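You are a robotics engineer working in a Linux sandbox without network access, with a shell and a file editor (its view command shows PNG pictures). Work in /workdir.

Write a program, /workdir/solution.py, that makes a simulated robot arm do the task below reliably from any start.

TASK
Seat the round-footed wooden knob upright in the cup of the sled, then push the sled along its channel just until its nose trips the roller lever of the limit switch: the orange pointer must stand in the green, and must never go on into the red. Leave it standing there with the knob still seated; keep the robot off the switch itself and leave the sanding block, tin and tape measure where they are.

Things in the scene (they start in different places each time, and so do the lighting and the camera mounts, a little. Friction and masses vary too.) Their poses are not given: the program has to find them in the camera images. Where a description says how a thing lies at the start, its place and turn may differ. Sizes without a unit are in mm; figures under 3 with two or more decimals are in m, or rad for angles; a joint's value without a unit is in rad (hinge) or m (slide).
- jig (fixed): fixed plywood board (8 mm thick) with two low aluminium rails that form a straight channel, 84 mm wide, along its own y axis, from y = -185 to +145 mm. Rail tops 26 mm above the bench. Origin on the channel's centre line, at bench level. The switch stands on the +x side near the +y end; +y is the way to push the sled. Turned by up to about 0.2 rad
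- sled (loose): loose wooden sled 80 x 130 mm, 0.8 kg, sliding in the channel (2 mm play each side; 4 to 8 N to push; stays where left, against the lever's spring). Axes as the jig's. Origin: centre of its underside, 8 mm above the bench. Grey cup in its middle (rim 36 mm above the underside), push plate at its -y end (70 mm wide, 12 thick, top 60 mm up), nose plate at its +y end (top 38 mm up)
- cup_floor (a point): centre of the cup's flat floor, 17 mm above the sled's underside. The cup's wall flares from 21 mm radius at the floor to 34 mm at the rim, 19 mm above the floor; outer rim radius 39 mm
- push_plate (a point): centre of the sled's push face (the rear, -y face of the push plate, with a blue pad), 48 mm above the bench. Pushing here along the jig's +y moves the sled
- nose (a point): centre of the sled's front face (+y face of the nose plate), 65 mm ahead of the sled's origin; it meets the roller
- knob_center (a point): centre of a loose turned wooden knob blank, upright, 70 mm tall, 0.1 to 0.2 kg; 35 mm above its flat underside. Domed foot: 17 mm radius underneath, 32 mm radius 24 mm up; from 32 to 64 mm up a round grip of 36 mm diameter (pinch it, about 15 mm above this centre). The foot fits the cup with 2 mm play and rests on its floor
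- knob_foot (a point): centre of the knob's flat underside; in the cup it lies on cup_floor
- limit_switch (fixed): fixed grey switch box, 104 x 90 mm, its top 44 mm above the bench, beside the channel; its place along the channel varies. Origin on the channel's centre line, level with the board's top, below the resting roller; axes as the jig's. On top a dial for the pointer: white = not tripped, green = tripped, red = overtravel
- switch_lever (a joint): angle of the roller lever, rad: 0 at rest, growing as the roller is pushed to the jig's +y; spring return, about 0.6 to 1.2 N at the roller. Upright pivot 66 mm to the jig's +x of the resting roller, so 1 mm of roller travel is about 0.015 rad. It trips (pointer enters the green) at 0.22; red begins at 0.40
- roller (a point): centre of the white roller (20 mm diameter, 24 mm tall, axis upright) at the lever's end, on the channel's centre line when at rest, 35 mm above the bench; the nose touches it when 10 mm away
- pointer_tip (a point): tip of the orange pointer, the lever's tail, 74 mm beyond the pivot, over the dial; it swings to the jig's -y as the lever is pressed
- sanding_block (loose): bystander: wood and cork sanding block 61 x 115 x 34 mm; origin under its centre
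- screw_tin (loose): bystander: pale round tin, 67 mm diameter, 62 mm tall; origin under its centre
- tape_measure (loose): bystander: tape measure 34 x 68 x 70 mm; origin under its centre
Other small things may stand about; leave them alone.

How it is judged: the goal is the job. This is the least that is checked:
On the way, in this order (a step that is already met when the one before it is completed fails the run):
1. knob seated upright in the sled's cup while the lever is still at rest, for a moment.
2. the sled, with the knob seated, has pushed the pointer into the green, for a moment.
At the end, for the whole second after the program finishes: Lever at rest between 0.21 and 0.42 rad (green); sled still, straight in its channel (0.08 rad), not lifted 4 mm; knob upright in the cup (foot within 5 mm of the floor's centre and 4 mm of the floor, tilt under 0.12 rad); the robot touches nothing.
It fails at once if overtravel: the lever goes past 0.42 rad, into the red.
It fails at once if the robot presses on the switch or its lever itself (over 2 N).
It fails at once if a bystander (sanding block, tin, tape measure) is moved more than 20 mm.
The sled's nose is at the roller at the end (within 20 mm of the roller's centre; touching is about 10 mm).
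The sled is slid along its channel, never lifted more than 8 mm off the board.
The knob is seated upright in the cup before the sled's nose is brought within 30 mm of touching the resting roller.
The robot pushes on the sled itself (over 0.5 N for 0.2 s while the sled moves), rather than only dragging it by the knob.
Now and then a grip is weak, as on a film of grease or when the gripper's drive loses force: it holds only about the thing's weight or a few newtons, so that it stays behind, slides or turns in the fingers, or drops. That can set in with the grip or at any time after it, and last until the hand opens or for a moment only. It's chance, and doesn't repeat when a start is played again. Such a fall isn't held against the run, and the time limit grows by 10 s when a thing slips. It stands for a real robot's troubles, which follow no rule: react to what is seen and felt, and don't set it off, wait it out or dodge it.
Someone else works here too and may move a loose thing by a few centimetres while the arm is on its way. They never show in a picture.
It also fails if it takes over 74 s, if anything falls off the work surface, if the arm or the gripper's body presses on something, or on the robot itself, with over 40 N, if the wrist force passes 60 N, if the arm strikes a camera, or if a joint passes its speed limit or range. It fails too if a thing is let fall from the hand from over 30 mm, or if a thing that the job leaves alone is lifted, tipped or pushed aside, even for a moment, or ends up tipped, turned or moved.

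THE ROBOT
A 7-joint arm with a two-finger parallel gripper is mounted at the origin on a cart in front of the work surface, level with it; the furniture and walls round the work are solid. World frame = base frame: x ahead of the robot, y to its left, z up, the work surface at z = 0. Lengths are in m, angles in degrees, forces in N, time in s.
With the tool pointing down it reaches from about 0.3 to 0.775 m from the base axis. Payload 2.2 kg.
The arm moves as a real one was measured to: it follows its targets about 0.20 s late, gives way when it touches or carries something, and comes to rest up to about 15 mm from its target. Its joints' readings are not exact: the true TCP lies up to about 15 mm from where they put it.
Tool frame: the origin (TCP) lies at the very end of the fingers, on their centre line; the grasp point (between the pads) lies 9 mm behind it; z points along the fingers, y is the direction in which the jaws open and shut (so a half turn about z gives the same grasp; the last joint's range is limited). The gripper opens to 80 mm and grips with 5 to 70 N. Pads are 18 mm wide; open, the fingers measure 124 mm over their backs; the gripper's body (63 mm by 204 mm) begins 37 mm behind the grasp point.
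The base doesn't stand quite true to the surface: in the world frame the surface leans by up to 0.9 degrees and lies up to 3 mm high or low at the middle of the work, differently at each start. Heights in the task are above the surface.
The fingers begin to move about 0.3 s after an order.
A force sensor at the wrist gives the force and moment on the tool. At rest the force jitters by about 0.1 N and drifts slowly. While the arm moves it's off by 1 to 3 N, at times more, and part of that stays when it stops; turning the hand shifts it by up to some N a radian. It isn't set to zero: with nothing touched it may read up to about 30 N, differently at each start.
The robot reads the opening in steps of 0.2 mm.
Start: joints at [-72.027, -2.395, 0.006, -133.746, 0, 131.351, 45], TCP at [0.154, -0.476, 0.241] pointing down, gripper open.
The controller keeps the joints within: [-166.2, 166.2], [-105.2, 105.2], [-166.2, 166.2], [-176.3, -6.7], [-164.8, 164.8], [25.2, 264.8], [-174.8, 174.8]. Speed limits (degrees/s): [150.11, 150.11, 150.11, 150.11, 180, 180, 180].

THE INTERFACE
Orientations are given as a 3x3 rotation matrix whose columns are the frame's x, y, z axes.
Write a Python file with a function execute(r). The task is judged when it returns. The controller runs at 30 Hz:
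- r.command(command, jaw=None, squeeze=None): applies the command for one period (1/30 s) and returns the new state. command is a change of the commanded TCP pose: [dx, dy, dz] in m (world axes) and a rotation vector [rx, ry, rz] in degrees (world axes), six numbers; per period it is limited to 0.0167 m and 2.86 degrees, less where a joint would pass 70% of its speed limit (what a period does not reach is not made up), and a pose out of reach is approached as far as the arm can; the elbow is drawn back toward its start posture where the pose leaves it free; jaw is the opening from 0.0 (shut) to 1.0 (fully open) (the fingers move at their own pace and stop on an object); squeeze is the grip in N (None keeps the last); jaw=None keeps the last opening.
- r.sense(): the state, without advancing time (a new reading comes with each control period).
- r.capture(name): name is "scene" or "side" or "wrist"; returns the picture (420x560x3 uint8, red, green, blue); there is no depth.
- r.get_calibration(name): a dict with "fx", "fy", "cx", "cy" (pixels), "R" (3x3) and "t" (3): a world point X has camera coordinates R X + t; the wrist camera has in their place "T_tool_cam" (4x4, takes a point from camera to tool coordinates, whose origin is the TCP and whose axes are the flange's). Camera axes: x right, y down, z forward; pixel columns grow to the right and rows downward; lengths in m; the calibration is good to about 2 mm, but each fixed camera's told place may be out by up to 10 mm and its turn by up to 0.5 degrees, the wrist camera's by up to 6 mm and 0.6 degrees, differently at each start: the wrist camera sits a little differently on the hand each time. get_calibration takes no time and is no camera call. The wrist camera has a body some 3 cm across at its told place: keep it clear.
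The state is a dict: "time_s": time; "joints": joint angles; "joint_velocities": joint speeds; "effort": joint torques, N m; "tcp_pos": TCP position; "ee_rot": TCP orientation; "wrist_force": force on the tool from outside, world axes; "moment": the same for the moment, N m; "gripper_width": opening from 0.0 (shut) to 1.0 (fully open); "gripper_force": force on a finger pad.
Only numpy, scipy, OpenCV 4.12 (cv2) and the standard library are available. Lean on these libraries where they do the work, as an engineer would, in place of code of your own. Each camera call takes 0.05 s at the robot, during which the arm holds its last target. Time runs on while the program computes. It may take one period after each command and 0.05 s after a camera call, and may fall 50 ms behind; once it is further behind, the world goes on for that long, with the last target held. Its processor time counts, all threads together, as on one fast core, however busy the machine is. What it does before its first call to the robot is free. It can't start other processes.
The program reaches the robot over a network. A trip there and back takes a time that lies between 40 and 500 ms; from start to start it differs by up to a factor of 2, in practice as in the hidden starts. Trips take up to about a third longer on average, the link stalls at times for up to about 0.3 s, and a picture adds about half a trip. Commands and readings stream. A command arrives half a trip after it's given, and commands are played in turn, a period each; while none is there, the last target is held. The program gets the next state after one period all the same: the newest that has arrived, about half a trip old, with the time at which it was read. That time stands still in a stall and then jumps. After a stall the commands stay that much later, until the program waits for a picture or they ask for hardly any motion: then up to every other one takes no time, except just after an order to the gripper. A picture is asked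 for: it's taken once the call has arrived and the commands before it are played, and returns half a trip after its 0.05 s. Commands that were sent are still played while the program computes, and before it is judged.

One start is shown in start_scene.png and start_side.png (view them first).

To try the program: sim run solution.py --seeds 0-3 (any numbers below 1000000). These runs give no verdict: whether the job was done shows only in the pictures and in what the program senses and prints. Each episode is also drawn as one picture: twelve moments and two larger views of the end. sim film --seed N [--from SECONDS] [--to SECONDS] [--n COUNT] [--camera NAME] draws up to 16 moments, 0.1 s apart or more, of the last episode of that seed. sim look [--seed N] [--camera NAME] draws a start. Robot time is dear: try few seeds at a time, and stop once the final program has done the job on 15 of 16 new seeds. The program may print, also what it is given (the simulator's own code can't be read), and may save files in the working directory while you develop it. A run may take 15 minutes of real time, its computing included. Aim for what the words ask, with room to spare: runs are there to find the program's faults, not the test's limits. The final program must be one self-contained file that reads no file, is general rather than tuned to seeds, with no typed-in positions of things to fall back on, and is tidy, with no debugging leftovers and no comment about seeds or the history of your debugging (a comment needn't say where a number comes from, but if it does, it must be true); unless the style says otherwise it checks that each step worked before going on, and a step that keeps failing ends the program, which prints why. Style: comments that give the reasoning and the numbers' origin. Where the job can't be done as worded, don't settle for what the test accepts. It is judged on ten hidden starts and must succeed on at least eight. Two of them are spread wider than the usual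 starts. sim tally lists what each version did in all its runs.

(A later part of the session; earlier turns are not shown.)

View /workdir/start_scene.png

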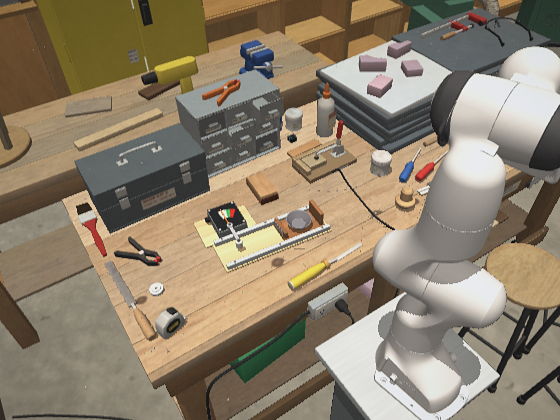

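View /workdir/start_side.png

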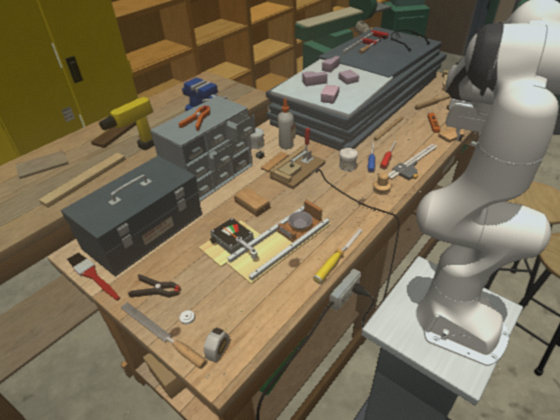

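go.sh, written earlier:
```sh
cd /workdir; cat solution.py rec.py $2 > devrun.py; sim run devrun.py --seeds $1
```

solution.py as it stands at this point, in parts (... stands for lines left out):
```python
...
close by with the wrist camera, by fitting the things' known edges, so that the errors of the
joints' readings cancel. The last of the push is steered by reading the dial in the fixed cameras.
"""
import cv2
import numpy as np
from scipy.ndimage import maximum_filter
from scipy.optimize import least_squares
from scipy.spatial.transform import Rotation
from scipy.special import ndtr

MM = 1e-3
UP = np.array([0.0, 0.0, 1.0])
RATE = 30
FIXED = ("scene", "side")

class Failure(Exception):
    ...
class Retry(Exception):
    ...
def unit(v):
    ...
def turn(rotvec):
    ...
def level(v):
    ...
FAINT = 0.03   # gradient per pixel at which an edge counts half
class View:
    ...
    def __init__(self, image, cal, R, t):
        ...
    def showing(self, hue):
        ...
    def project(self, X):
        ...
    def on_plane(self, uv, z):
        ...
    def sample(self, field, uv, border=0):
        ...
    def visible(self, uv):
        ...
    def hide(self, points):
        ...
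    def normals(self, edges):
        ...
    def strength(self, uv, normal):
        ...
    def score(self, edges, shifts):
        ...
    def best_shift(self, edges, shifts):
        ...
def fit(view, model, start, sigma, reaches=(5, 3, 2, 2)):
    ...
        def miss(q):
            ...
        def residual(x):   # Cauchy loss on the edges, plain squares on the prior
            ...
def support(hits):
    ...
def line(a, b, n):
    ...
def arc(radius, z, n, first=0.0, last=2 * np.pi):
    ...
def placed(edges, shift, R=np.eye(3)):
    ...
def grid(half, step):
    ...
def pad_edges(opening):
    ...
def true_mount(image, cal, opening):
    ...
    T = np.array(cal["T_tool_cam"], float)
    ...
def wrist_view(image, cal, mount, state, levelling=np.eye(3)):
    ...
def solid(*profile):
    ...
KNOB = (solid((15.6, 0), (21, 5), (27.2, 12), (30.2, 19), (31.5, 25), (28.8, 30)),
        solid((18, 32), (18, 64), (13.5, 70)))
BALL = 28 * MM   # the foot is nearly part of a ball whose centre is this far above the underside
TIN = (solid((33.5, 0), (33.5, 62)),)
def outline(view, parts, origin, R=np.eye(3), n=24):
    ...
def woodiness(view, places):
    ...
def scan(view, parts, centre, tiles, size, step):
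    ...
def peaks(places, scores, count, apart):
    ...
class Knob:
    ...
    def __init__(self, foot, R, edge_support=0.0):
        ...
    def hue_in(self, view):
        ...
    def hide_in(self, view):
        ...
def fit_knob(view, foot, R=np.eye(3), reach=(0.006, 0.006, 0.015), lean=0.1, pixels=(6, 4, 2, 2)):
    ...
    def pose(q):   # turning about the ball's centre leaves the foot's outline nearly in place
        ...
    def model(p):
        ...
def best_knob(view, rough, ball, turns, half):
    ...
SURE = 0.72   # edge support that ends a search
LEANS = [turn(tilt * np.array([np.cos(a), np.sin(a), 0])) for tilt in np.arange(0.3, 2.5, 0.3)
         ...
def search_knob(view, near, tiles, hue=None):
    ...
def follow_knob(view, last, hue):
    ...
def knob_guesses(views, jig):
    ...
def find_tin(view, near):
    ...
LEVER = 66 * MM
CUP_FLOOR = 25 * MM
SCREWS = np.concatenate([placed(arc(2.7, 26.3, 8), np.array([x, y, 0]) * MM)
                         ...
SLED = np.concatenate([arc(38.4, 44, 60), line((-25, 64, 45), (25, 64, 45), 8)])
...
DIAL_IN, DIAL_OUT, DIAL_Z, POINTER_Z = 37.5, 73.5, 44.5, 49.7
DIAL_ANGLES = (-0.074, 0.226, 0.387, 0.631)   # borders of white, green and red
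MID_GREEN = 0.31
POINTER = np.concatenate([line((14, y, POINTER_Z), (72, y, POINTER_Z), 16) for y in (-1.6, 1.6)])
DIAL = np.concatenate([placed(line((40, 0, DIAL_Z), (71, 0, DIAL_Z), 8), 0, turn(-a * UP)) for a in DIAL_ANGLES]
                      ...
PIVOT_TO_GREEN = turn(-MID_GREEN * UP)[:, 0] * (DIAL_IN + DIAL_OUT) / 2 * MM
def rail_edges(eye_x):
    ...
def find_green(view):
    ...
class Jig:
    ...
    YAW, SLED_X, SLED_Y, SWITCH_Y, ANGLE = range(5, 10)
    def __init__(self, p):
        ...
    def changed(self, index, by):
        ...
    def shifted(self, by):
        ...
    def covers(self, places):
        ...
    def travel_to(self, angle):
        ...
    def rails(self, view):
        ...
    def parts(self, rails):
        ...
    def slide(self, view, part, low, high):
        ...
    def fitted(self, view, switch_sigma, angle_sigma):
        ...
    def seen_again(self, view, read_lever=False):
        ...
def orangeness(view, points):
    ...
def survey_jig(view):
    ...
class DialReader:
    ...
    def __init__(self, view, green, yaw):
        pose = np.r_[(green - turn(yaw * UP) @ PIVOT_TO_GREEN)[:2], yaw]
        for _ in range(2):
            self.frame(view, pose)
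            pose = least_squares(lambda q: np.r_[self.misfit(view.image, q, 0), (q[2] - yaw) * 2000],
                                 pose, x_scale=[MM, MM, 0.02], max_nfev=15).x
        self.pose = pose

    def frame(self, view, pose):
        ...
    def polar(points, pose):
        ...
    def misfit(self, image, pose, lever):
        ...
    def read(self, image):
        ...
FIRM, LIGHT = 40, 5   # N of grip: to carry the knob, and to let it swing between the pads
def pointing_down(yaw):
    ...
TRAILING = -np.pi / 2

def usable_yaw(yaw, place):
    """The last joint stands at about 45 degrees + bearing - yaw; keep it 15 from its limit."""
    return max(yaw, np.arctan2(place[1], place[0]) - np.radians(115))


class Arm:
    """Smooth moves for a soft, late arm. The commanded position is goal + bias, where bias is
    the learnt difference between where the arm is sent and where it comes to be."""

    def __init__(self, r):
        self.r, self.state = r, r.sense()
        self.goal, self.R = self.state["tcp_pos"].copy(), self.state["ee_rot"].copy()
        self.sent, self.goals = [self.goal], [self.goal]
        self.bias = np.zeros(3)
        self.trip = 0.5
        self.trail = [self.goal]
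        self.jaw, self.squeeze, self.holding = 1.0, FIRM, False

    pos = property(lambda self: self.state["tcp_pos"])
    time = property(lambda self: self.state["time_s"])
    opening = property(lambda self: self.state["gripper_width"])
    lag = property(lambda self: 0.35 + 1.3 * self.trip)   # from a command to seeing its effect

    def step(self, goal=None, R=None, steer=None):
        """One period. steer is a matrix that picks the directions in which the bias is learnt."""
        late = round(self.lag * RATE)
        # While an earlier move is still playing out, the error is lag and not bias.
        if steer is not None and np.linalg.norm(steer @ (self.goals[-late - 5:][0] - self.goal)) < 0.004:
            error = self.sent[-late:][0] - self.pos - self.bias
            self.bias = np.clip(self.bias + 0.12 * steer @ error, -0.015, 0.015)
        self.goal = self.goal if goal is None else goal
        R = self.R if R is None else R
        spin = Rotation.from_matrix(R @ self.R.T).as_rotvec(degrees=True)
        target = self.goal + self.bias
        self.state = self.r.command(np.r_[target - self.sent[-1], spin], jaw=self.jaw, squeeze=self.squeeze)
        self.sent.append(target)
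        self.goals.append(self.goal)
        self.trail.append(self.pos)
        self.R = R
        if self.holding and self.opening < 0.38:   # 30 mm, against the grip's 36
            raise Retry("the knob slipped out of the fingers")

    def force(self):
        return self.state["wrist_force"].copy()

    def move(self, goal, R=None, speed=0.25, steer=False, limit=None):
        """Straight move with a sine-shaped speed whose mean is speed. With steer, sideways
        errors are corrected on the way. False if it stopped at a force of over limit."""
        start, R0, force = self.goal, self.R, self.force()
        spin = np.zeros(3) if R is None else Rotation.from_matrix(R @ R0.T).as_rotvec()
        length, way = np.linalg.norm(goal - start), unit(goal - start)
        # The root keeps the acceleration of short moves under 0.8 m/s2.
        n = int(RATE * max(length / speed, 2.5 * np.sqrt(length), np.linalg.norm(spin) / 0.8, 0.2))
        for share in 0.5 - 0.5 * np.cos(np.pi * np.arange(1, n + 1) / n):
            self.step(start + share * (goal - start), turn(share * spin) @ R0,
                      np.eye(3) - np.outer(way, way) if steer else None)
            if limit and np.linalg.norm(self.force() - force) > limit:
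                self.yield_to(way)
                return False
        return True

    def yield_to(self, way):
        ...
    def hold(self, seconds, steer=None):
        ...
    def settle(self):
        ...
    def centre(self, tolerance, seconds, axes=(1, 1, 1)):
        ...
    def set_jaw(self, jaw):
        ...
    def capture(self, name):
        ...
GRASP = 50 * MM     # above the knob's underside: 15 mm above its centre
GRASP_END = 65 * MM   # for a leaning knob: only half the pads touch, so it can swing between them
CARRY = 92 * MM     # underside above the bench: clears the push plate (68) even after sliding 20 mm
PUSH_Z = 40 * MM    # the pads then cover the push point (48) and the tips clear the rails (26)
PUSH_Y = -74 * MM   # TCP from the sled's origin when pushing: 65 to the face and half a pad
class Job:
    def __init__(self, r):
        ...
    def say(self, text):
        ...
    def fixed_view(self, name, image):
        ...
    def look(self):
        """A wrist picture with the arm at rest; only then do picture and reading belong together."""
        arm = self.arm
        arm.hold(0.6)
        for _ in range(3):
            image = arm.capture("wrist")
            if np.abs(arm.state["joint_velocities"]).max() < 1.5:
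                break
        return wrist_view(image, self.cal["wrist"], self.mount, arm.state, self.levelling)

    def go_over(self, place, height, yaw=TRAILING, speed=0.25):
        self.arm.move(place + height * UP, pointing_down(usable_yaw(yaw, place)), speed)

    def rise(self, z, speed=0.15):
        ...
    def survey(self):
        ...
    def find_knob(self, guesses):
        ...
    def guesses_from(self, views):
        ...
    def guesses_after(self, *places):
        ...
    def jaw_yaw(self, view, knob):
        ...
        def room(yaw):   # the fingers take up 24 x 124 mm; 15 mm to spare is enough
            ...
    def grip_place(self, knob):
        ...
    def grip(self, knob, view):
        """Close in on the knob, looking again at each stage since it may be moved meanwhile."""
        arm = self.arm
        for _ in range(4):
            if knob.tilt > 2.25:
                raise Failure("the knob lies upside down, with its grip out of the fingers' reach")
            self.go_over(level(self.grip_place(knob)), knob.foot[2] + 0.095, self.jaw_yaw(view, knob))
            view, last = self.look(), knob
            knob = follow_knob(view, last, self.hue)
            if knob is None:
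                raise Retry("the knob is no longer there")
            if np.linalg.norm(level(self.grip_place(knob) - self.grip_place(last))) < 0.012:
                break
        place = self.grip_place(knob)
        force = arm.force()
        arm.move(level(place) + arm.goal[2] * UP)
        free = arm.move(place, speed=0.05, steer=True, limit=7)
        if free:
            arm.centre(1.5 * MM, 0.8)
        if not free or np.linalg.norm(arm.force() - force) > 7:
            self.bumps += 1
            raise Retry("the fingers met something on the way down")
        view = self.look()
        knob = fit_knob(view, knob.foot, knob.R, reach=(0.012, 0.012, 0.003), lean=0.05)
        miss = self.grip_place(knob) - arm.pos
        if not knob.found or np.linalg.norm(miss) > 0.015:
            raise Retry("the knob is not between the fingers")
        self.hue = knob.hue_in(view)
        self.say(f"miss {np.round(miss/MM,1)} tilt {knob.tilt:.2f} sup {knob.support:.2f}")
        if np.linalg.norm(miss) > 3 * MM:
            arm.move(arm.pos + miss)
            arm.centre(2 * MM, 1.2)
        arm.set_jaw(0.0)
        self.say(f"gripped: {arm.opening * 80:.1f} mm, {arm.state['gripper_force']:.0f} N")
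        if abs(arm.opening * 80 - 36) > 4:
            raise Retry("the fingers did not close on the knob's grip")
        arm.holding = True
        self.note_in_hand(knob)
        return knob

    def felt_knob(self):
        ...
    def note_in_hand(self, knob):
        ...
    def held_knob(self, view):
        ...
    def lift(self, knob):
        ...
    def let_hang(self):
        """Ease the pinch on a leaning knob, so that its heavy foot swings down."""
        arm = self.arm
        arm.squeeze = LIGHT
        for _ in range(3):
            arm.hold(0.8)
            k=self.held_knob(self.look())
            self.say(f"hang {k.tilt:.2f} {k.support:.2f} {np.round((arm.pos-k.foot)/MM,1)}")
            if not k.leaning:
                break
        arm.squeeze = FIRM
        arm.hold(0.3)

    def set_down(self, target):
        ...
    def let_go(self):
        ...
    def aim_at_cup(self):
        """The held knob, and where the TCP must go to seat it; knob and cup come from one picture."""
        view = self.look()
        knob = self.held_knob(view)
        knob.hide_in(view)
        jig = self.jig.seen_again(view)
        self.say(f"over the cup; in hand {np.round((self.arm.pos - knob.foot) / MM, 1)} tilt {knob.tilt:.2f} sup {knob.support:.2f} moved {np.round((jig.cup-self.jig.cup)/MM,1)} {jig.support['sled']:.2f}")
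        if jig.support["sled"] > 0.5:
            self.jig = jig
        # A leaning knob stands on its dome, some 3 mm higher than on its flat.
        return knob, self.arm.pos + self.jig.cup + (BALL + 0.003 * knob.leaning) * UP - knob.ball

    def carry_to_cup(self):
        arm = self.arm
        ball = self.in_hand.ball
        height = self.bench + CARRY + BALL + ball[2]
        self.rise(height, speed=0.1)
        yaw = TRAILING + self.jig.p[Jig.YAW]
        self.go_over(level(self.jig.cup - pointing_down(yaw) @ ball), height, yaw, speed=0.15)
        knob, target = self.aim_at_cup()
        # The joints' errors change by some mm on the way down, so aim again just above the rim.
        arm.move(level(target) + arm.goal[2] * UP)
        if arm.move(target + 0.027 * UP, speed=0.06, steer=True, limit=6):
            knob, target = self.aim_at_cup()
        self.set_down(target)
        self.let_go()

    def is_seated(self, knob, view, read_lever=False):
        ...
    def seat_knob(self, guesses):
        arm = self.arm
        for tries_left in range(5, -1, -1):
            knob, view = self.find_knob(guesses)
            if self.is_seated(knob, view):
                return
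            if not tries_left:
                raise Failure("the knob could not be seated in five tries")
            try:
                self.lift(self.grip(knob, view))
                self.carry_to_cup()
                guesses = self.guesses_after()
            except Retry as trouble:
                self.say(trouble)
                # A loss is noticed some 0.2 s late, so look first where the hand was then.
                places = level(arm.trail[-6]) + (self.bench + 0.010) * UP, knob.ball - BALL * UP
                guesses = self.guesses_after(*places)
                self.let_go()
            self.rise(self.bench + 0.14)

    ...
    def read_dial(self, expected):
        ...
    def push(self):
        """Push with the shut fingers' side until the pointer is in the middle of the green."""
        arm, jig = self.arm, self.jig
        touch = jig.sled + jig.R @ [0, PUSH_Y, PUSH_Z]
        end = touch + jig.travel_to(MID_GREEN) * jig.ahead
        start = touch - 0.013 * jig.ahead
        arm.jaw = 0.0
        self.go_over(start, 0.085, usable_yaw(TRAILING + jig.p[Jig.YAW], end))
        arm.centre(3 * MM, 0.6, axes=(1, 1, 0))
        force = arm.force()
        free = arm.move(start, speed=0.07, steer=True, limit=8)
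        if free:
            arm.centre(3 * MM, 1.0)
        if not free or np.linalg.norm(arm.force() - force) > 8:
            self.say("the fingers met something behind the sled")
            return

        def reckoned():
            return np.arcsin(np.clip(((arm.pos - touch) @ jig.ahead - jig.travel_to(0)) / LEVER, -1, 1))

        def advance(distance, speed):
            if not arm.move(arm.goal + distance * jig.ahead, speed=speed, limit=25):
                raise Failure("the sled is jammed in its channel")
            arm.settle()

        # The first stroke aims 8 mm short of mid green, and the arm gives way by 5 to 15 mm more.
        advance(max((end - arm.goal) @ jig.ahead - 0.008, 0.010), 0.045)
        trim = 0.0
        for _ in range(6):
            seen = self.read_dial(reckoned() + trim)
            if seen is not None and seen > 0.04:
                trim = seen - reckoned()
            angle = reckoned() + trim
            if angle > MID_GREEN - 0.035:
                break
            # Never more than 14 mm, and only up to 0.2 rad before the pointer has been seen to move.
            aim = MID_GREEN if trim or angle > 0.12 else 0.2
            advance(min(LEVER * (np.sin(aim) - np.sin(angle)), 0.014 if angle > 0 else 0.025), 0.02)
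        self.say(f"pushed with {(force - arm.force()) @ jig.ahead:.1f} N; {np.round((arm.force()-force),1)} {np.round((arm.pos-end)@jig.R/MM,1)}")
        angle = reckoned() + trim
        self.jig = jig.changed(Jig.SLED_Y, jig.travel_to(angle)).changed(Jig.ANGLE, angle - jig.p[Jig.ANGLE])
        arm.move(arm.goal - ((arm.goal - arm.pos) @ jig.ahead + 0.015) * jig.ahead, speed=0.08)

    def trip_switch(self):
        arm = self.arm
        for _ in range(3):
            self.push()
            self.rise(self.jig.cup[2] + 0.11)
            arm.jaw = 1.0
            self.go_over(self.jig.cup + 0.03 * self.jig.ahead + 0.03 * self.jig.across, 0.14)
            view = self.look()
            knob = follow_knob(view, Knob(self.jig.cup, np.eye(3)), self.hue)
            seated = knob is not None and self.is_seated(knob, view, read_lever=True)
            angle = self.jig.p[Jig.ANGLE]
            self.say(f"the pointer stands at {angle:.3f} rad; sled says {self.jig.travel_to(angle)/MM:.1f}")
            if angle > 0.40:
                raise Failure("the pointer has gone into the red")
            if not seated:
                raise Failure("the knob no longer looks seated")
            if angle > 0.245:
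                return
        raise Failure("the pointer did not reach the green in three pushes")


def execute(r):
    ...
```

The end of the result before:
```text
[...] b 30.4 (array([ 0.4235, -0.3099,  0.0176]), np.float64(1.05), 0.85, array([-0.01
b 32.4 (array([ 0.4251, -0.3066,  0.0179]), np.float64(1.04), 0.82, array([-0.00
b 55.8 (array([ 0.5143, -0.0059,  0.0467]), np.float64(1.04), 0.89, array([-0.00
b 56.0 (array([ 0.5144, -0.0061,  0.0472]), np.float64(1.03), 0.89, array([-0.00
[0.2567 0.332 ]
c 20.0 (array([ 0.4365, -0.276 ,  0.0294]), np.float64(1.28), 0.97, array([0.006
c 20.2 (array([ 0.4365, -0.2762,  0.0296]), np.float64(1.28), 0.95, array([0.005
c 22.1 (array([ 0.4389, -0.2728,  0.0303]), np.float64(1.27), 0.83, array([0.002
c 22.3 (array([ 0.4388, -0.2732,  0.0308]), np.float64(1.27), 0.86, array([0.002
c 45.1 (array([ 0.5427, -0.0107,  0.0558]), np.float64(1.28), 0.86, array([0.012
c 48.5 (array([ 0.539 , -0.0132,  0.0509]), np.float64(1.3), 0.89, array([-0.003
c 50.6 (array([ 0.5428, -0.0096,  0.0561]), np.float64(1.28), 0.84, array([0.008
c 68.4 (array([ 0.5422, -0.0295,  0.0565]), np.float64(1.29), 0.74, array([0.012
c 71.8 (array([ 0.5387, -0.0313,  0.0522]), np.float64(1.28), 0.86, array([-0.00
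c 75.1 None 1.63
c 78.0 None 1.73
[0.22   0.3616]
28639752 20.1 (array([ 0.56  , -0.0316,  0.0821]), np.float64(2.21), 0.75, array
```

```bash
cd /workdir; python3 - <<'E'
import re
s=open('solution.py').read()
def rep(a,b):
    global s
    assert s.count(a)==1,(s.count(a),a)
    s=s.replace(a,b)
def between(a,b,new):
    global s
    i=s.index(a);j=s.index(b,i);s=s[:i]+new+s[j:]
def drop(start):
    global s
    s,n=re.subn(r' *self\.say\(f"'+start+r'.*\n','',s);assert n==1,(start,n)
rep("from scipy.spatial.transform import Rotation\n","")
rep('''        self.goal, self.R = self.state["tcp_pos"].copy(), self.state["ee_rot"].copy()
        self.sent, self.goals = [self.goal], [self.goal]
''','''        self.goal = self.pos.copy()
        self.yaw = np.arctan2(self.state["ee_rot"][1, 0], self.state["ee_rot"][0, 0])
        self.sent, self.goals, self.trail = [self.goal], [self.goal], [self.goal]
''')
rep("        self.trail = [self.goal]\n","")
rep('''    pos = property''','''    R = property(lambda self: pointing_down(self.yaw))
    pos = property''')
rep("goal=None, R=None, steer=None","goal=None, yaw=None, steer=None")
between("        R = self.R if R is None else R","        self.sent.append",'''        yaw = self.yaw if yaw is None else yaw
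        target = self.goal + self.bias
        change = np.r_[target - self.sent[-1], 0, 0, np.degrees(yaw - self.yaw)]
        self.state = self.r.command(change, jaw=self.jaw, squeeze=self.squeeze)
''')
rep("        self.R = R\n        if self.holding and self.opening < 0.38:   # 30 mm, against the grip's 36\n","        self.yaw = yaw\n        if self.holding and self.opening < 0.3:   # 24 mm, less than even the knob's top\n")
rep("goal, R=None, speed=0.25","goal, yaw=None, speed=0.25")
rep('''        start, R0, force = self.goal, self.R, self.force()
        spin = np.zeros(3) if R is None else Rotation.from_matrix(R @ R0.T).as_rotvec()
''','''        start, start_yaw, force = self.goal, self.yaw, self.force()
        spin = 0 if yaw is None else yaw - start_yaw
''')
rep("np.linalg.norm(spin) / 0.8","abs(spin) / 0.8")
rep("# The root keeps the acceleration of short moves under 0.8 m/s2.","# The root keeps the acceleration under 0.8 m/s2; 0.8 rad/s keeps a period's turn within its limit.")
rep("turn(share * spin) @ R0,","start_yaw + share * spin,")
rep("pointing_down(usable_yaw(yaw, place)), speed)","usable_yaw(yaw, place), speed)")
rep('"""Smooth moves for a soft, late arm. The','"""Smooth moves, the tool pointing down, for a soft and late arm.\n    The')
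rep("arm.trail[-6]","arm.trail[-9]");rep("some 0.2 s late","some 0.3 s late")
between("        for _ in range(3):\n            arm.hold(0.8)","        arm.squeeze = FIRM",'''        for _ in range(2):
            arm.hold(1.0)
            # From under half a radian it rights itself when let go in the cup.
            if self.held_knob(self.look()).tilt < 0.5:
                break
''')
for k in ("miss ","lifted ","set down","over the cup","pushed with"): drop(k)
rep("""        self.say(f"gripped: {arm.opening * 80:.1f} mm, {arm.state['gripper_force']:.0f} N")\n""","")
rep("""        arm.holding = True
""","""        arm.holding = True
        self.say("knob gripped")
""")
s=re.sub(r'self\.say\(f"knob \{np\.round\(off.*\n','''self.say(f"knob {np.linalg.norm(off[:2]) / MM:.1f} mm off the cup's centre, "
                 f"{off[2] / MM:.1f} mm above its floor, tilted {tilt:.2f} rad")\n''',s)
drop("dial ")
rep("""            angle = reckoned() + trim
            if angle >""","""            angle = reckoned() + trim
            self.say(f"pushed to {angle:.2f} rad; " + ("dial not read" if seen is None else f"dial reads {seen:.2f}"))
            if angle >""")
rep('rad; sled says {self.jig.travel_to(angle)/MM:.1f}")','rad")')
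rep('''        """The held knob, and where the TCP must go to seat it; knob and cup come from one picture."""''','''        """Where the TCP must go to seat the held knob; knob and cup come from one picture."""''')
rep("        return knob, self.arm.pos + self.jig.cup","        return self.arm.pos + self.jig.cup")
s=s.replace("knob, target = self.aim_at_cup()","target = self.aim_at_cup()")
open('solution.py','w').write(s)
E
python3 -m pyflakes solution.py 2>&1|head; awk 'length>120' solution.py; sed -n '/^# -* the arm/,$p' solution.py
```

```text
            jig = jig.changed(self.ANGLE, angles[np.argmax(np.convolve(scores, [1, 2, 3, 2, 1], "same"))] - jig.p[self.ANGLE])
        if not arm.move(np.minimum(target + 0.010 * UP, [np.inf, np.inf, arm.goal[2]]), speed=0.04, steer=True, limit=6):
# ---------------------------------------------------------------- the arm

FIRM, LIGHT = 40, 5   # N of grip: to carry the knob, and to let it swing between the pads


def pointing_down(yaw):
    """Tool pointing down, its x axis (the camera's side) at yaw."""
    return turn(yaw * UP) @ np.diag([1.0, -1.0, -1.0])


# The camera trails on the -y side and the jaws work along x: it then sees what lies ahead in the
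# channel, and the hand's long body lies across the channel, clear of the knob.
TRAILING = -np.pi / 2


def usable_yaw(yaw, place):
    """The last joint stands at about 45 degrees + bearing - yaw; keep it 15 from its limit."""
    return max(yaw, np.arctan2(place[1], place[0]) - np.radians(115))


class Arm:
    """Smooth moves, the tool pointing down, for a soft and late arm.
    The commanded position is goal + bias, where bias is
    the learnt difference between where the arm is sent and where it comes to be."""

    def __init__(self, r):
        self.r, self.state = r, r.sense()
        self.goal = self.pos.copy()
        self.yaw = np.arctan2(self.state["ee_rot"][1, 0], self.state["ee_rot"][0, 0])
        self.sent, self.goals, self.trail = [self.goal], [self.goal], [self.goal]
        self.bias = np.zeros(3)
        self.trip = 0.5
        self.jaw, self.squeeze, self.holding = 1.0, FIRM, False

    R = property(lambda self: pointing_down(self.yaw))
    pos = property(lambda self: self.state["tcp_pos"])
    time = property(lambda self: self.state["time_s"])
    opening = property(lambda self: self.state["gripper_width"])
    lag = property(lambda self: 0.35 + 1.3 * self.trip)   # from a command to seeing its effect

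    def step(self, goal=None, yaw=None, steer=None):
        """One period. steer is a matrix that picks the directions in which the bias is learnt."""
        late = round(self.lag * RATE)
        # While an earlier move is still playing out, the error is lag and not bias.
        if steer is not None and np.linalg.norm(steer @ (self.goals[-late - 5:][0] - self.goal)) < 0.004:
            error = self.sent[-late:][0] - self.pos - self.bias
            self.bias = np.clip(self.bias + 0.12 * steer @ error, -0.015, 0.015)
        self.goal = self.goal if goal is None else goal
        yaw = self.yaw if yaw is None else yaw
        target = self.goal + self.bias
        change = np.r_[target - self.sent[-1], 0, 0, np.degrees(yaw - self.yaw)]
        self.state = self.r.command(change, jaw=self.jaw, squeeze=self.squeeze)
        self.sent.append(target)
        self.goals.append(self.goal)
        self.trail.append(self.pos)
        self.yaw = yaw
        if self.holding and self.opening < 0.3:   # 24 mm, less than even the knob's top
            raise Retry("the knob slipped out of the fingers")

    def force(self):
        return self.state["wrist_force"].copy()

    def move(self, goal, yaw=None, speed=0.25, steer=False, limit=None):
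        """Straight move with a sine-shaped speed whose mean is speed. With steer, sideways
        errors are corrected on the way. False if it stopped at a force of over limit."""
        start, start_yaw, force = self.goal, self.yaw, self.force()
        spin = 0 if yaw is None else yaw - start_yaw
        length, way = np.linalg.norm(goal - start), unit(goal - start)
        # The root keeps the acceleration under 0.8 m/s2; 0.8 rad/s keeps a period's turn within its limit.
        n = int(RATE * max(length / speed, 2.5 * np.sqrt(length), abs(spin) / 0.8, 0.2))
        for share in 0.5 - 0.5 * np.cos(np.pi * np.arange(1, n + 1) / n):
            self.step(start + share * (goal - start), start_yaw + share * spin,
                      np.eye(3) - np.outer(way, way) if steer else None)
            if limit and np.linalg.norm(self.force() - force) > limit:
                self.yield_to(way)
                return False
        return True

    def yield_to(self, way):
        """Take back the part of a blocked move that the arm could not follow."""
        self.move(self.goal - way * max((self.goal - self.pos) @ way, 0))

    def hold(self, seconds, steer=None):
        for _ in range(round(seconds * RATE)):
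            self.step(steer=steer)

    def settle(self):
        """Wait until the last command has been played and the arm is seen to be still."""
        self.hold(self.lag)
        for _ in range(RATE):
            if np.abs(self.state["joint_velocities"]).max() < 1.0:
                break
            self.step()

    def centre(self, tolerance, seconds, axes=(1, 1, 1)):
        """Let the arm arrive, and work off its error along the given world axes."""
        steer = np.diag(axes)
        self.hold(self.lag, np.diag([1, 1, 0]) @ steer)
        for _ in range(round(seconds * RATE)):
            if np.linalg.norm(steer @ (self.goal - self.pos)) < tolerance:
                break
            self.step(steer=steer)

    def set_jaw(self, jaw):
        """Order an opening and wait until the fingers have moved and stopped."""
        self.jaw = jaw
        self.hold(self.lag + 0.15)
        recent = []
        for _ in range(2 * RATE):
            self.step()
            recent = [(t, w) for t, w in recent if t > self.time - 0.25] + [(self.time, self.opening)]
            if abs(self.opening - jaw) < 0.05 or (
                    self.time - recent[0][0] > 0.15 and abs(recent[0][1] - self.opening) < 0.006):
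                break

    def capture(self, name):
        image = self.r.capture(name)
        self.state = self.r.sense()
        return image


# ---------------------------------------------------------------- the job

GRASP = 50 * MM     # above the knob's underside: 15 mm above its centre
GRASP_END = 65 * MM   # for a leaning knob: only half the pads touch, so it can swing between them
CARRY = 92 * MM     # underside above the bench: clears the push plate (68) even after sliding 20 mm
PUSH_Z = 40 * MM    # the pads then cover the push point (48) and the tips clear the rails (26)
PUSH_Y = -74 * MM   # TCP from the sled's origin when pushing: 65 to the face and half a pad


class Job:
    def __init__(self, r):
        self.arm = Arm(r)
        self.cal = {name: r.get_calibration(name) for name in (*FIXED, "wrist")}
        self.mount = self.jig = self.readers = self.bench = self.hue = self.in_hand = None
        self.bumps = 0
        self.levelling = np.eye(3)

    def say(self, text):
        print(f"{self.arm.time:5.1f} s  {text}")

    def fixed_view(self, name, image):
        return View(image, self.cal[name], self.cal[name]["R"], self.cal[name]["t"])

    def look(self):
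        """A wrist picture with the arm at rest; only then do picture and reading belong together."""
        arm = self.arm
        arm.hold(0.6)
        for _ in range(3):
            image = arm.capture("wrist")
            if np.abs(arm.state["joint_velocities"]).max() < 1.5:
                break
        return wrist_view(image, self.cal["wrist"], self.mount, arm.state, self.levelling)

    def go_over(self, place, height, yaw=TRAILING, speed=0.25):
        self.arm.move(place + height * UP, usable_yaw(yaw, place), speed)

    def rise(self, z, speed=0.15):
        if z > self.arm.goal[2]:
            self.arm.move(level(self.arm.goal) + z * UP, speed=speed)

    # ------------------------------------------------------------ finding things

    def survey(self):
        arm = self.arm
        images, times = {}, []
        for name in ("wrist", *FIXED):
            images[name] = arm.capture(name)
            times.append(arm.time)
        # A picture takes 0.05 s and a trip and a half.
        arm.trip = float(np.clip((np.diff(times).min() - 0.05) / 1.5, 0.04, 0.6))
        self.mount = true_mount(images["wrist"], self.cal["wrist"], arm.opening)
        views = {name: self.fixed_view(name, images[name]) for name in FIXED}
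        greens = {name: green for name in FIXED if (green := find_green(views[name])) is not None}
        if not greens:
            raise Failure("neither fixed camera shows the switch's dial")
        # From 120 mm beside and short of the dial the picture holds both it and the sled.
        spot = level(np.mean(list(greens.values()), 0)) + [-0.12, -0.12, 0]
        for spot, height in ((spot, 0.27), (spot + [0.02, -0.02, 0], 0.32), (spot + [-0.02, 0.02, 0], 0.24)):
            self.go_over(spot, height)
            if self.mount is None:
                self.mount = true_mount(arm.capture("wrist"), self.cal["wrist"], arm.opening)
            if self.mount is not None:
                self.jig = survey_jig(self.look())
            if self.jig is not None:
                break
        else:
            raise Failure("the wrist camera can't make out " + ("the fingers" if self.mount is None else "the jig"))
        # The jig seems to lean by a degree or two, mostly through the joints' and the camera's
        # errors. Turning all later views back by that keeps places from drifting with viewing height.
        self.levelling = turn([*-self.jig.p[3:5], 0])
        self.jig = Jig([*arm.pos + self.levelling @ (self.jig.p[:3] - arm.pos), 0, 0, *self.jig.p[5:]])
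        self.readers = {name: DialReader(views[name], green, self.jig.p[Jig.YAW]) for name, green in greens.items()}
        self.bench = self.jig.p[2]
        self.say(f"jig found; the sled has {self.jig.travel_to(MID_GREEN) / MM:.0f} mm to go")
        return self.guesses_from(views.values())

    def find_knob(self, guesses):
        """Look for the knob from above each guess in turn. Returns it and the picture."""
        for guess in guesses:
            self.go_over(level(guess), self.bench + 0.17)
            view = self.look()
            knob = search_knob(view, guess, 7, self.hue)
            if knob is not None:
                return knob, view
        raise Failure("the knob is nowhere to be seen")

    def guesses_from(self, views):
        return [guess + self.bench * UP for guess in knob_guesses(views, self.jig)]

    def guesses_after(self, *places):
        """Where a lost knob may be: the given places, the cup, then what the fixed cameras show."""
        yield from places
        yield self.jig.cup
        yield from self.guesses_from([self.fixed_view(name, self.arm.capture(name)) for name in FIXED])

    def jaw_yaw(self, view, knob):
        """The turn of the hand for gripping: square to the lean of a leaning knob, else the one
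        nearest the usual at which the open fingers clear the tin."""
        if knob.leaning:
            yaw = np.arctan2(knob.axis[1], knob.axis[0]) % np.pi - np.pi
            return yaw if usable_yaw(yaw, knob.foot) < yaw + 0.1 else yaw + np.pi
        # After a bump, start from another turn.
        usual = TRAILING + np.radians((0, 45, -30, 80)[self.bumps % 4])
        tin = find_tin(view, knob.foot)
        if tin is None:
            return usual

        def room(yaw):   # the fingers take up 24 x 124 mm; 15 mm to spare is enough
            offset = np.abs((tin - knob.foot) @ pointing_down(yaw))[:2]
            return min(np.linalg.norm(np.maximum(offset - [0.012, 0.062], 0)) - 0.0335, 0.015)

        yaws = usual + np.radians([0, 15, -15, 30, -30, 45, -45, 60, 75])
        return max((usable_yaw(yaw, knob.foot) for yaw in yaws), key=room)

    # ------------------------------------------------------------ the knob

    def grip_place(self, knob):
        """The TCP for pinching the grip, 9 mm below the grasp point and off the bench."""
        place = knob.foot + (GRASP_END if knob.leaning else GRASP) * knob.axis - 0.009 * UP
        return np.maximum(place, [-np.inf, -np.inf, self.bench + 0.008])

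    def grip(self, knob, view):
        """Close in on the knob, looking again at each stage since it may be moved meanwhile."""
        arm = self.arm
        for _ in range(4):
            if knob.tilt > 2.25:
                raise Failure("the knob lies upside down, with its grip out of the fingers' reach")
            self.go_over(level(self.grip_place(knob)), knob.foot[2] + 0.095, self.jaw_yaw(view, knob))
            view, last = self.look(), knob
            knob = follow_knob(view, last, self.hue)
            if knob is None:
                raise Retry("the knob is no longer there")
            if np.linalg.norm(level(self.grip_place(knob) - self.grip_place(last))) < 0.012:
                break
        place = self.grip_place(knob)
        force = arm.force()
        arm.move(level(place) + arm.goal[2] * UP)
        free = arm.move(place, speed=0.05, steer=True, limit=7)
        if free:
            arm.centre(1.5 * MM, 0.8)
        if not free or np.linalg.norm(arm.force() - force) > 7:
            self.bumps += 1
            raise Retry("the fingers met something on the way down")
        view = self.look()
        knob = fit_knob(view, knob.foot, knob.R, reach=(0.012, 0.012, 0.003), lean=0.05)
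        miss = self.grip_place(knob) - arm.pos
        if not knob.found or np.linalg.norm(miss) > 0.015:
            raise Retry("the knob is not between the fingers")
        self.hue = knob.hue_in(view)
        if np.linalg.norm(miss) > 3 * MM:
            arm.move(arm.pos + miss)
            arm.centre(2 * MM, 1.2)
        arm.set_jaw(0.0)
        if abs(arm.opening * 80 - 36) > 4:
            raise Retry("the fingers did not close on the knob's grip")
        arm.holding = True
        self.say("knob gripped")
        self.note_in_hand(knob)
        return knob

    def felt_knob(self):
        """The held knob's pose, if it has not moved in the hand since it was last seen."""
        arm = self.arm
        return Knob(arm.pos + arm.R @ self.in_hand.foot, arm.R @ self.in_hand.R)

    def note_in_hand(self, knob):
        arm = self.arm
        self.in_hand = Knob(arm.R.T @ (knob.foot - arm.pos), arm.R.T @ knob.R)

    def held_knob(self, view):
        """The knob in the hand, where it may have slid down or swung about the jaws' line."""
        arm, last = self.arm, self.felt_knob()
        knob = fit_knob(view, last.foot - 0.008 * UP, last.R, lean=0.05)
        if knob.support < SURE:
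            grasp = arm.pos + 0.009 * UP
            swings = [turn(a * arm.R[:, 1]) for a in np.arange(-1.8, 1.81, 0.3)]
            rough = view.showing(self.hue)
            others = [best_knob(view, rough, grasp - 0.031 * swing[:, 2], [swing], [0.0105] * 3) for swing in swings]
            knob = max([knob, *others], key=lambda knob: knob.support)
        if not knob.found:
            # If it has just fallen the fingers will close and say so. If not, it is still held.
            arm.hold(0.6)
            return last
        self.note_in_hand(knob)
        return knob

    def lift(self, knob):
        """Lift the knob a little and see that it came along. If the grip has given way, set it
        back from there, before it can fall from higher up."""
        arm = self.arm
        start = arm.pos
        self.rise(arm.goal[2] + 0.028)
        if knob.leaning:
            self.let_hang()
            return
        lifted = self.held_knob(self.look()).ball[2] - knob.ball[2]
        slid = (arm.pos - start)[2] - lifted
        if slid > 0.006 or arm.state["gripper_force"] < FIRM / 3:
            self.set_down(level(start) + (arm.pos[2] - lifted) * UP)
            self.let_go()
            raise Retry(f"the grip is weak: the knob slid {slid / MM:.0f} mm")

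    def let_hang(self):
        """Ease the pinch on a leaning knob, so that its heavy foot swings down."""
        arm = self.arm
        arm.squeeze = LIGHT
        for _ in range(2):
            arm.hold(1.0)
            # From under half a radian it rights itself when let go in the cup.
            if self.held_knob(self.look()).tilt < 0.5:
                break
        arm.squeeze = FIRM
        arm.hold(0.3)

    def set_down(self, target):
        """Bring the held knob the last bit down, the TCP to about target, until it is felt to stand."""
        arm = self.arm
        force = arm.force()
        arm.move(level(target) + arm.goal[2] * UP)
        if not arm.move(np.minimum(target + 0.010 * UP, [np.inf, np.inf, arm.goal[2]]), speed=0.04, steer=True, limit=6):
            arm.settle()
            return
        arm.centre(1.5 * MM, 1.2, axes=(1, 1, 0))
        # The arm gives way by about 1 mm per 0.8 N, so aiming 5 mm low makes a light press.
        down = arm.pos[2] - target[2] + 0.005
        for _ in range(4):
            if (arm.force() - force)[2] > 2.5 or arm.pos[2] < target[2] - 0.005:
                break
            arm.move(arm.goal - max(down, 0.004) * UP, speed=0.025)
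            arm.settle()
            down = 0

    def let_go(self):
        self.arm.holding, self.arm.squeeze = False, FIRM
        self.arm.set_jaw(1.0)

    def aim_at_cup(self):
        """Where the TCP must go to seat the held knob; knob and cup come from one picture."""
        view = self.look()
        knob = self.held_knob(view)
        knob.hide_in(view)
        jig = self.jig.seen_again(view)
        if jig.support["sled"] > 0.5:
            self.jig = jig
        # A leaning knob stands on its dome, some 3 mm higher than on its flat.
        return self.arm.pos + self.jig.cup + (BALL + 0.003 * knob.leaning) * UP - knob.ball

    def carry_to_cup(self):
        arm = self.arm
        ball = self.in_hand.ball
        height = self.bench + CARRY + BALL + ball[2]
        self.rise(height, speed=0.1)
        yaw = TRAILING + self.jig.p[Jig.YAW]
        self.go_over(level(self.jig.cup - pointing_down(yaw) @ ball), height, yaw, speed=0.15)
        target = self.aim_at_cup()
        # The joints' errors change by some mm on the way down, so aim again just above the rim.
        arm.move(level(target) + arm.goal[2] * UP)
        if arm.move(target + 0.027 * UP, speed=0.06, steer=True, limit=6):
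            target = self.aim_at_cup()
        self.set_down(target)
        self.let_go()

    def is_seated(self, knob, view, read_lever=False):
        """Whether the knob stands in the cup. If it is near it, the jig is measured anew as well."""
        if np.linalg.norm(level(knob.ball - self.jig.cup)) > 0.06:
            return False
        bare = view.hidden.copy()
        knob.hide_in(view)
        jig = self.jig.seen_again(view, read_lever)
        view.hidden = bare
        if jig.support["sled"] > 0.4 and (jig.support["pointer"] > 0.4 or not read_lever):
            self.jig = jig
        off = knob.foot - self.jig.cup
        tilt = np.arccos(min(knob.axis @ self.jig.R[:, 2], 1))
        self.say(f"knob {np.linalg.norm(off[:2]) / MM:.1f} mm off the cup's centre, "
                 f"{off[2] / MM:.1f} mm above its floor, tilted {tilt:.2f} rad")
        return np.linalg.norm(off[:2]) < 0.005 and abs(off[2]) < 0.004 and tilt < 0.1

    def seat_knob(self, guesses):
        arm = self.arm
        for tries_left in range(5, -1, -1):
            knob, view = self.find_knob(guesses)
            if self.is_seated(knob, view):
                return
            if not tries_left:
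                raise Failure("the knob could not be seated in five tries")
            try:
                self.lift(self.grip(knob, view))
                self.carry_to_cup()
                guesses = self.guesses_after()
            except Retry as trouble:
                self.say(trouble)
                # A loss is noticed some 0.3 s late, so look first where the hand was then.
                places = level(arm.trail[-9]) + (self.bench + 0.010) * UP, knob.ball - BALL * UP
                guesses = self.guesses_after(*places)
                self.let_go()
            self.rise(self.bench + 0.14)

    # ------------------------------------------------------------ the sled

    def read_dial(self, expected):
        """The lever's angle from the fixed cameras, or None. A reading counts if the other
        camera or the arm's travel bears it out."""
        readings = [reader.read(self.arm.capture(name)) for name, reader in self.readers.items()]
        readings = [a for a in readings if a is not None]
        if len(readings) < 2 or np.ptp(readings) > 0.04:
            readings = [a for a in readings if abs(a - max(expected, 0)) < 0.12]
        return np.mean(readings) if readings else None

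    def push(self):
        """Push with the shut fingers' side until the pointer is in the middle of the green."""
        arm, jig = self.arm, self.jig
        touch = jig.sled + jig.R @ [0, PUSH_Y, PUSH_Z]
        end = touch + jig.travel_to(MID_GREEN) * jig.ahead
        start = touch - 0.013 * jig.ahead
        arm.jaw = 0.0
        self.go_over(start, 0.085, usable_yaw(TRAILING + jig.p[Jig.YAW], end))
        arm.centre(3 * MM, 0.6, axes=(1, 1, 0))
        force = arm.force()
        free = arm.move(start, speed=0.07, steer=True, limit=8)
        if free:
            arm.centre(3 * MM, 1.0)
        if not free or np.linalg.norm(arm.force() - force) > 8:
            self.say("the fingers met something behind the sled")
            return

        def reckoned():
            return np.arcsin(np.clip(((arm.pos - touch) @ jig.ahead - jig.travel_to(0)) / LEVER, -1, 1))

        def advance(distance, speed):
            if not arm.move(arm.goal + distance * jig.ahead, speed=speed, limit=25):
                raise Failure("the sled is jammed in its channel")
            arm.settle()

        # The first stroke aims 8 mm short of mid green, and the arm gives way by 5 to 15 mm more.
        advance(max((end - arm.goal) @ jig.ahead - 0.008, 0.010), 0.045)
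        trim = 0.0
        for _ in range(6):
            seen = self.read_dial(reckoned() + trim)
            if seen is not None and seen > 0.04:
                trim = seen - reckoned()
            angle = reckoned() + trim
            self.say(f"pushed to {angle:.2f} rad; " + ("dial not read" if seen is None else f"dial reads {seen:.2f}"))
            if angle > MID_GREEN - 0.035:
                break
            # Never more than 14 mm, and only up to 0.2 rad before the pointer has been seen to move.
            aim = MID_GREEN if trim or angle > 0.12 else 0.2
            advance(min(LEVER * (np.sin(aim) - np.sin(angle)), 0.014 if angle > 0 else 0.025), 0.02)
        angle = reckoned() + trim
        self.jig = jig.changed(Jig.SLED_Y, jig.travel_to(angle)).changed(Jig.ANGLE, angle - jig.p[Jig.ANGLE])
        arm.move(arm.goal - ((arm.goal - arm.pos) @ jig.ahead + 0.015) * jig.ahead, speed=0.08)

    def trip_switch(self):
        arm = self.arm
        for _ in range(3):
            self.push()
            self.rise(self.jig.cup[2] + 0.11)
            arm.jaw = 1.0
            self.go_over(self.jig.cup + 0.03 * self.jig.ahead + 0.03 * self.jig.across, 0.14)
            view = self.look()
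            knob = follow_knob(view, Knob(self.jig.cup, np.eye(3)), self.hue)
            seated = knob is not None and self.is_seated(knob, view, read_lever=True)
            angle = self.jig.p[Jig.ANGLE]
            self.say(f"the pointer stands at {angle:.3f} rad")
            if angle > 0.40:
                raise Failure("the pointer has gone into the red")
            if not seated:
                raise Failure("the knob no longer looks seated")
            if angle > 0.245:
                return
        raise Failure("the pointer did not reach the green in three pushes")


def execute(r):
    job = Job(r)
    try:
        job.seat_knob(job.survey())
        job.trip_switch()
        job.say("done: the knob is seated and the pointer is in the green")
    except Failure as why:
        job.say(f"gave up: {why}")
```

```bash
cd /workdir; python3 - <<'E'
s=open('solution.py').read()
def rep(a,b):
    global s
    assert s.count(a)==1,(s.count(a),a)
    s=s.replace(a,b)
def between(a,b,new):
    global s
    i=s.index(a);j=s.index(b,i);s=s[:i]+new+s[j:]
between("        self.jaw = jaw\n","    def capture",'''        self.jaw, before = jaw, self.opening
        since, last = self.time, before
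        for _ in range(3 * RATE):
            self.step()
            if abs(self.opening - last) > 0.006:   # two steps of the reading
                since, last = self.time, self.opening
            if abs(self.opening - jaw) < 0.05 or (abs(last - before) > 0.05 and self.time - since > 0.25):
                break

''')
between("        if not arm.move(np.minimum(target","    def let_go",'''        above = level(target) + min(target[2] + 0.010, arm.goal[2]) * UP
        if arm.move(above, speed=0.04, steer=True, limit=BUMP):
            arm.centre(1.5 * MM, 1.2, axes=(1, 1, 0))
        # Pressed on the bench, the arm gave way 1 mm per 0.8 N, so aiming 5 mm low is a light
        # press. The force is judged at rest, where the sensor is good to about 1 N.
        for _ in range(8):
            gap = arm.pos[2] - target[2]
            if (arm.force() - force)[2] > 2.5 or gap < -0.005:
                break
            arm.move(arm.goal - np.clip(gap + 0.005, 0.004, 0.015) * UP, speed=0.025)
            arm.settle()

''')
s=s.replace("limit=7)","limit=BUMP)").replace("force) > 7:","force) > BUMP:").replace("limit=8)","limit=BUMP)").replace("force) > 8:","force) > BUMP:").replace("limit=6)","limit=BUMP)")
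between("GRASP = 50","class Job",'''GRASP = 50 * MM       # above the knob's underside: 15 mm above its centre
GRASP_END = 65 * MM   # for a leaning knob: only half the pads touch, so it can swing between them
CARRY = 92 * MM       # underside above the bench: clears the push plate (68) even after sliding 20 mm
PUSH_Z = 40 * MM      # the pads then cover the push point (48) and the tips clear the rails (26)
PUSH_Y = -74 * MM     # TCP from the sled's origin when pushing: 65 to the face and half a pad
BUMP = 7              # N that count as a contact on the move: about twice the sensor's error then


''')
between("        spot = level(np.mean","            if self.mount is None:",'''        # If that fails, go by the other camera's dial, and look from other heights.
        spots = [level(green) + [-0.12, -0.12, 0] for green in greens.values()]
        for spot, height in ((spots[-1], 0.27), (spots[0], 0.32), (spots[0], 0.24)):
            self.go_over(spot, height)
''')
rep('''        self.readers = {name: DialReader(views[name], green, self.jig.p[Jig.YAW]) for name, green in greens.items()}
''','''        dial = self.jig.pivot + self.jig.R @ PIVOT_TO_GREEN
        self.readers = {name: DialReader(views[name], green, self.jig.p[Jig.YAW])
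                        for name, green in greens.items() if np.linalg.norm(level(green - dial)) < 0.07}
''')
rep('''    """Smooth moves, the tool pointing down, for a soft and late arm.
    The commanded position is goal + bias, where bias is
    the learnt difference between where the arm is sent and where it comes to be."""''','''    """Smooth moves, the tool pointing down, for a soft and late arm. The commanded position is
    goal + bias, the bias being the learnt gap between where it is sent and where it comes to be."""''')
rep("""            jig = jig.changed(self.ANGLE, angles[np.argmax(np.convolve(scores, [1, 2, 3, 2, 1], "same"))] - jig.p[self.ANGLE])
""","""            angle = angles[np.convolve(scores, [1, 2, 3, 2, 1], "same").argmax()]
            jig = jig.changed(self.ANGLE, angle - jig.p[self.ANGLE])
""")
rep("            # Never more than 14 mm, and only up to 0.2 rad before the pointer has been seen to move.\n","""            # The green is 12 mm of travel wide. Stop short of it once, for a reading that corrects
            # the reckoning, and keep every step at the roller to 14 mm.
""")
rep("            if angle > 0.245:\n","            if angle > 0.245:   # the green begins at 0.22; the rest is for the reading's error\n")
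rep("        return np.linalg.norm(off[:2]) < 0.005","        # The task's limits, with the tilt's drawn a little tighter.\n        return np.linalg.norm(off[:2]) < 0.005")
rep("        if slid > 0.006 or","        # The knob's height is seen to about 3 mm, so twice that is a slide.\n        if slid > 0.006 or")
rep("        arm.hold(0.6)\n        for _ in range(3):","        arm.hold(0.6)   # it was measured to come to rest about 0.5 s after the last command\n        for _ in range(3):")
rep("            self.bias = np.clip(","            # Learnt in about 0.3 s, and never more than the 15 mm by which the arm may miss.\n            self.bias = np.clip(")
rep("speed=speed, limit=25):","speed=speed, limit=25):   # it takes 4 to 8 N")
open('solution.py','w').write(s)
E
cat > drop.py <<'E'

# development only: lets go of the knob once
PLAN={'26964255':.24,'28639752':'lift','28689197':.085,'27774108':'slide','29563530':.15}
_step=Arm.step
_lift=Job.lift
def lift(self,k):
    Arm.job=self; return _lift(self,k)
Job.lift=lift
def step(self,*a,**k):
    job=getattr(Arm,'job',None)
    if job and self.holding and not hasattr(self,'n'):
        d=PLAN['%08d'%(abs(job.cal['scene']['t'][0])*1e8)]; self.len=8
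        if d=='lift': self.n=0; self.len=40
        elif d=='slide': self.n=0; self.len=14
        elif np.linalg.norm(level(self.goals[-6]-job.jig.cup))<d: self.n=0
    if hasattr(self,'n') and self.n<=self.len:
        self.n+=1; self.jaw=.5 if self.n<=self.len else 0.
    return _step(self,*a,**k)
Arm.step=step
E
(bash go.sh 100-102 drop.py; bash go.sh 104-105 drop.py) | grep -v drawn
```

```text
seed 100: ran (50.53 s, 10.4 s of it while the program computed)
  peaks (forces smoothed over 0.04 s; joint_speed as a share of its limit): {'wrist_N': 2.61, 'joint_speed': 0.41}
  printed:
      3.9 s  jig found; the sled has 128 mm to go
     12.5 s  knob gripped
     15.8 s  the knob slipped out of the fingers
     21.1 s  the knob is no longer there
     29.6 s  the knob is not between the fingers
     48.2 s  gave up: the knob is nowhere to be seen
    rec 26964255
seed 101: ran (52.18 s, 2.3 s of it while the program computed)
  peaks (forces smoothed over 0.04 s; joint_speed as a share of its limit): {'wrist_N': 8.06, 'joint_speed': 0.33}
  printed:
      4.3 s  jig found; the sled has 126 mm to go
     13.2 s  knob gripped
     18.2 s  the grip is weak: the knob slid 21 mm
     26.3 s  knob gripped
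     37.9 s  knob 1.6 mm off the cup's centre, 1.1 mm above its floor, tilted 0.01 rad
     44.8 s  pushed to -0.02 rad; dial reads -0.01
     46.4 s  pushed to 0.16 rad; dial reads 0.16
     47.7 s  pushed to 0.32 rad; dial reads 0.32
     50.6 s  knob 1.4 mm off the cup's centre, 0.7 mm above its floor, tilted 0.01 rad
     50.6 s  the pointer stands at 0.323 rad
     50.6 s  done: the knob is seated and the pointer is in the green
    rec 28639752
seed 102: stopped at 94.01 s: out of time (94.01 s, 9.13 s of it while the program computed)
  peaks (forces smoothed over 0.04 s; joint_speed as a share of its limit): {'wrist_N': 2.78, 'joint_speed': 0.39}; upsets: ['knob was moved 26 mm at 6.6 s']
  printed:
      4.4 s  jig found; the sled has 142 mm to go
     13.8 s  knob gripped
     17.5 s  the knob slipped out of the fingers
     20.3 s  knob 17.3 mm off the cup's centre, 21.4 mm above its floor, tilted 1.24 rad
     28.2 s  the knob is not between the fingers
     33.1 s  knob 19.8 mm off the cup's centre, 26.9 mm above its floor, tilted 1.37 rad
     42.9 s  knob gripped
     62.9 s  knob 13.0 mm off the cup's centre, 30.5 mm above its floor, tilted 0.08 rad
     72.5 s  the fingers did not close on the knob's grip
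     75.4 s  knob 11.8 mm off the cup's centre, 42.3 mm above its floor, tilted 2.23 rad
     84.9 s  knob gripped
3 run
seed 104: ran (73.36 s, 4.05 s of it while the program computed)
  peaks (forces smoothed over 0.04 s; joint_speed as a share of its limit): {'wrist_N': 6.49, 'joint_speed': 0.38}
  printed:
      5.4 s  jig found; the sled has 121 mm to go
     14.2 s  knob gripped
     18.6 s  the knob slipped out of the fingers
     21.4 s  knob 19.1 mm off the cup's centre, 15.3 mm above its floor, tilted 1.01 rad
     28.4 s  knob gripped
     42.4 s  knob 13.7 mm off the cup's centre, 4.7 mm above its floor, tilted 0.37 rad
     47.5 s  knob gripped
     58.8 s  knob 2.5 mm off the cup's centre, 0.4 mm above its floor, tilted 0.01 rad
     66.1 s  pushed to 0.04 rad; dial reads -0.00
     67.6 s  pushed to 0.15 rad; dial reads 0.15
     69.0 s  pushed to 0.29 rad; dial reads 0.29
     71.9 s  knob 2.2 mm off the cup's centre, -0.1 mm above its floor, tilted 0.01 rad
     71.9 s  the pointer stands at 0.302 rad
     71.9 s  done: the knob is seated and the pointer is in the green
    rec 28689197
seed 105: ran (53.2 s, 2.47 s of it while the program computed)
  peaks (forces smoothed over 0.04 s; joint_speed as a share of its limit): {'wrist_N': 6.82, 'joint_speed': 0.33}; upsets: ['knob was moved 29 mm at 7.0 s']
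  printed:
      5.0 s  jig found; the sled has 138 mm to go
     13.4 s  knob gripped
     18.9 s  the grip is weak: the knob slid 20 mm
     27.0 s  knob gripped
     38.3 s  knob 2.2 mm off the cup's centre, 1.6 mm above its floor, tilted 0.01 rad
     45.8 s  pushed to 0.04 rad; dial reads -0.01
     47.2 s  pushed to 0.14 rad; dial reads 0.14
     48.5 s  pushed to 0.31 rad; dial reads 0.31
     51.4 s  knob 1.4 mm off the cup's centre, 0.6 mm above its floor, tilted 0.02 rad
     51.4 s  the pointer stands at 0.316 rad
     51.4 s  done: the knob is seated and the pointer is in the green
    rec 27774108
2 run
```

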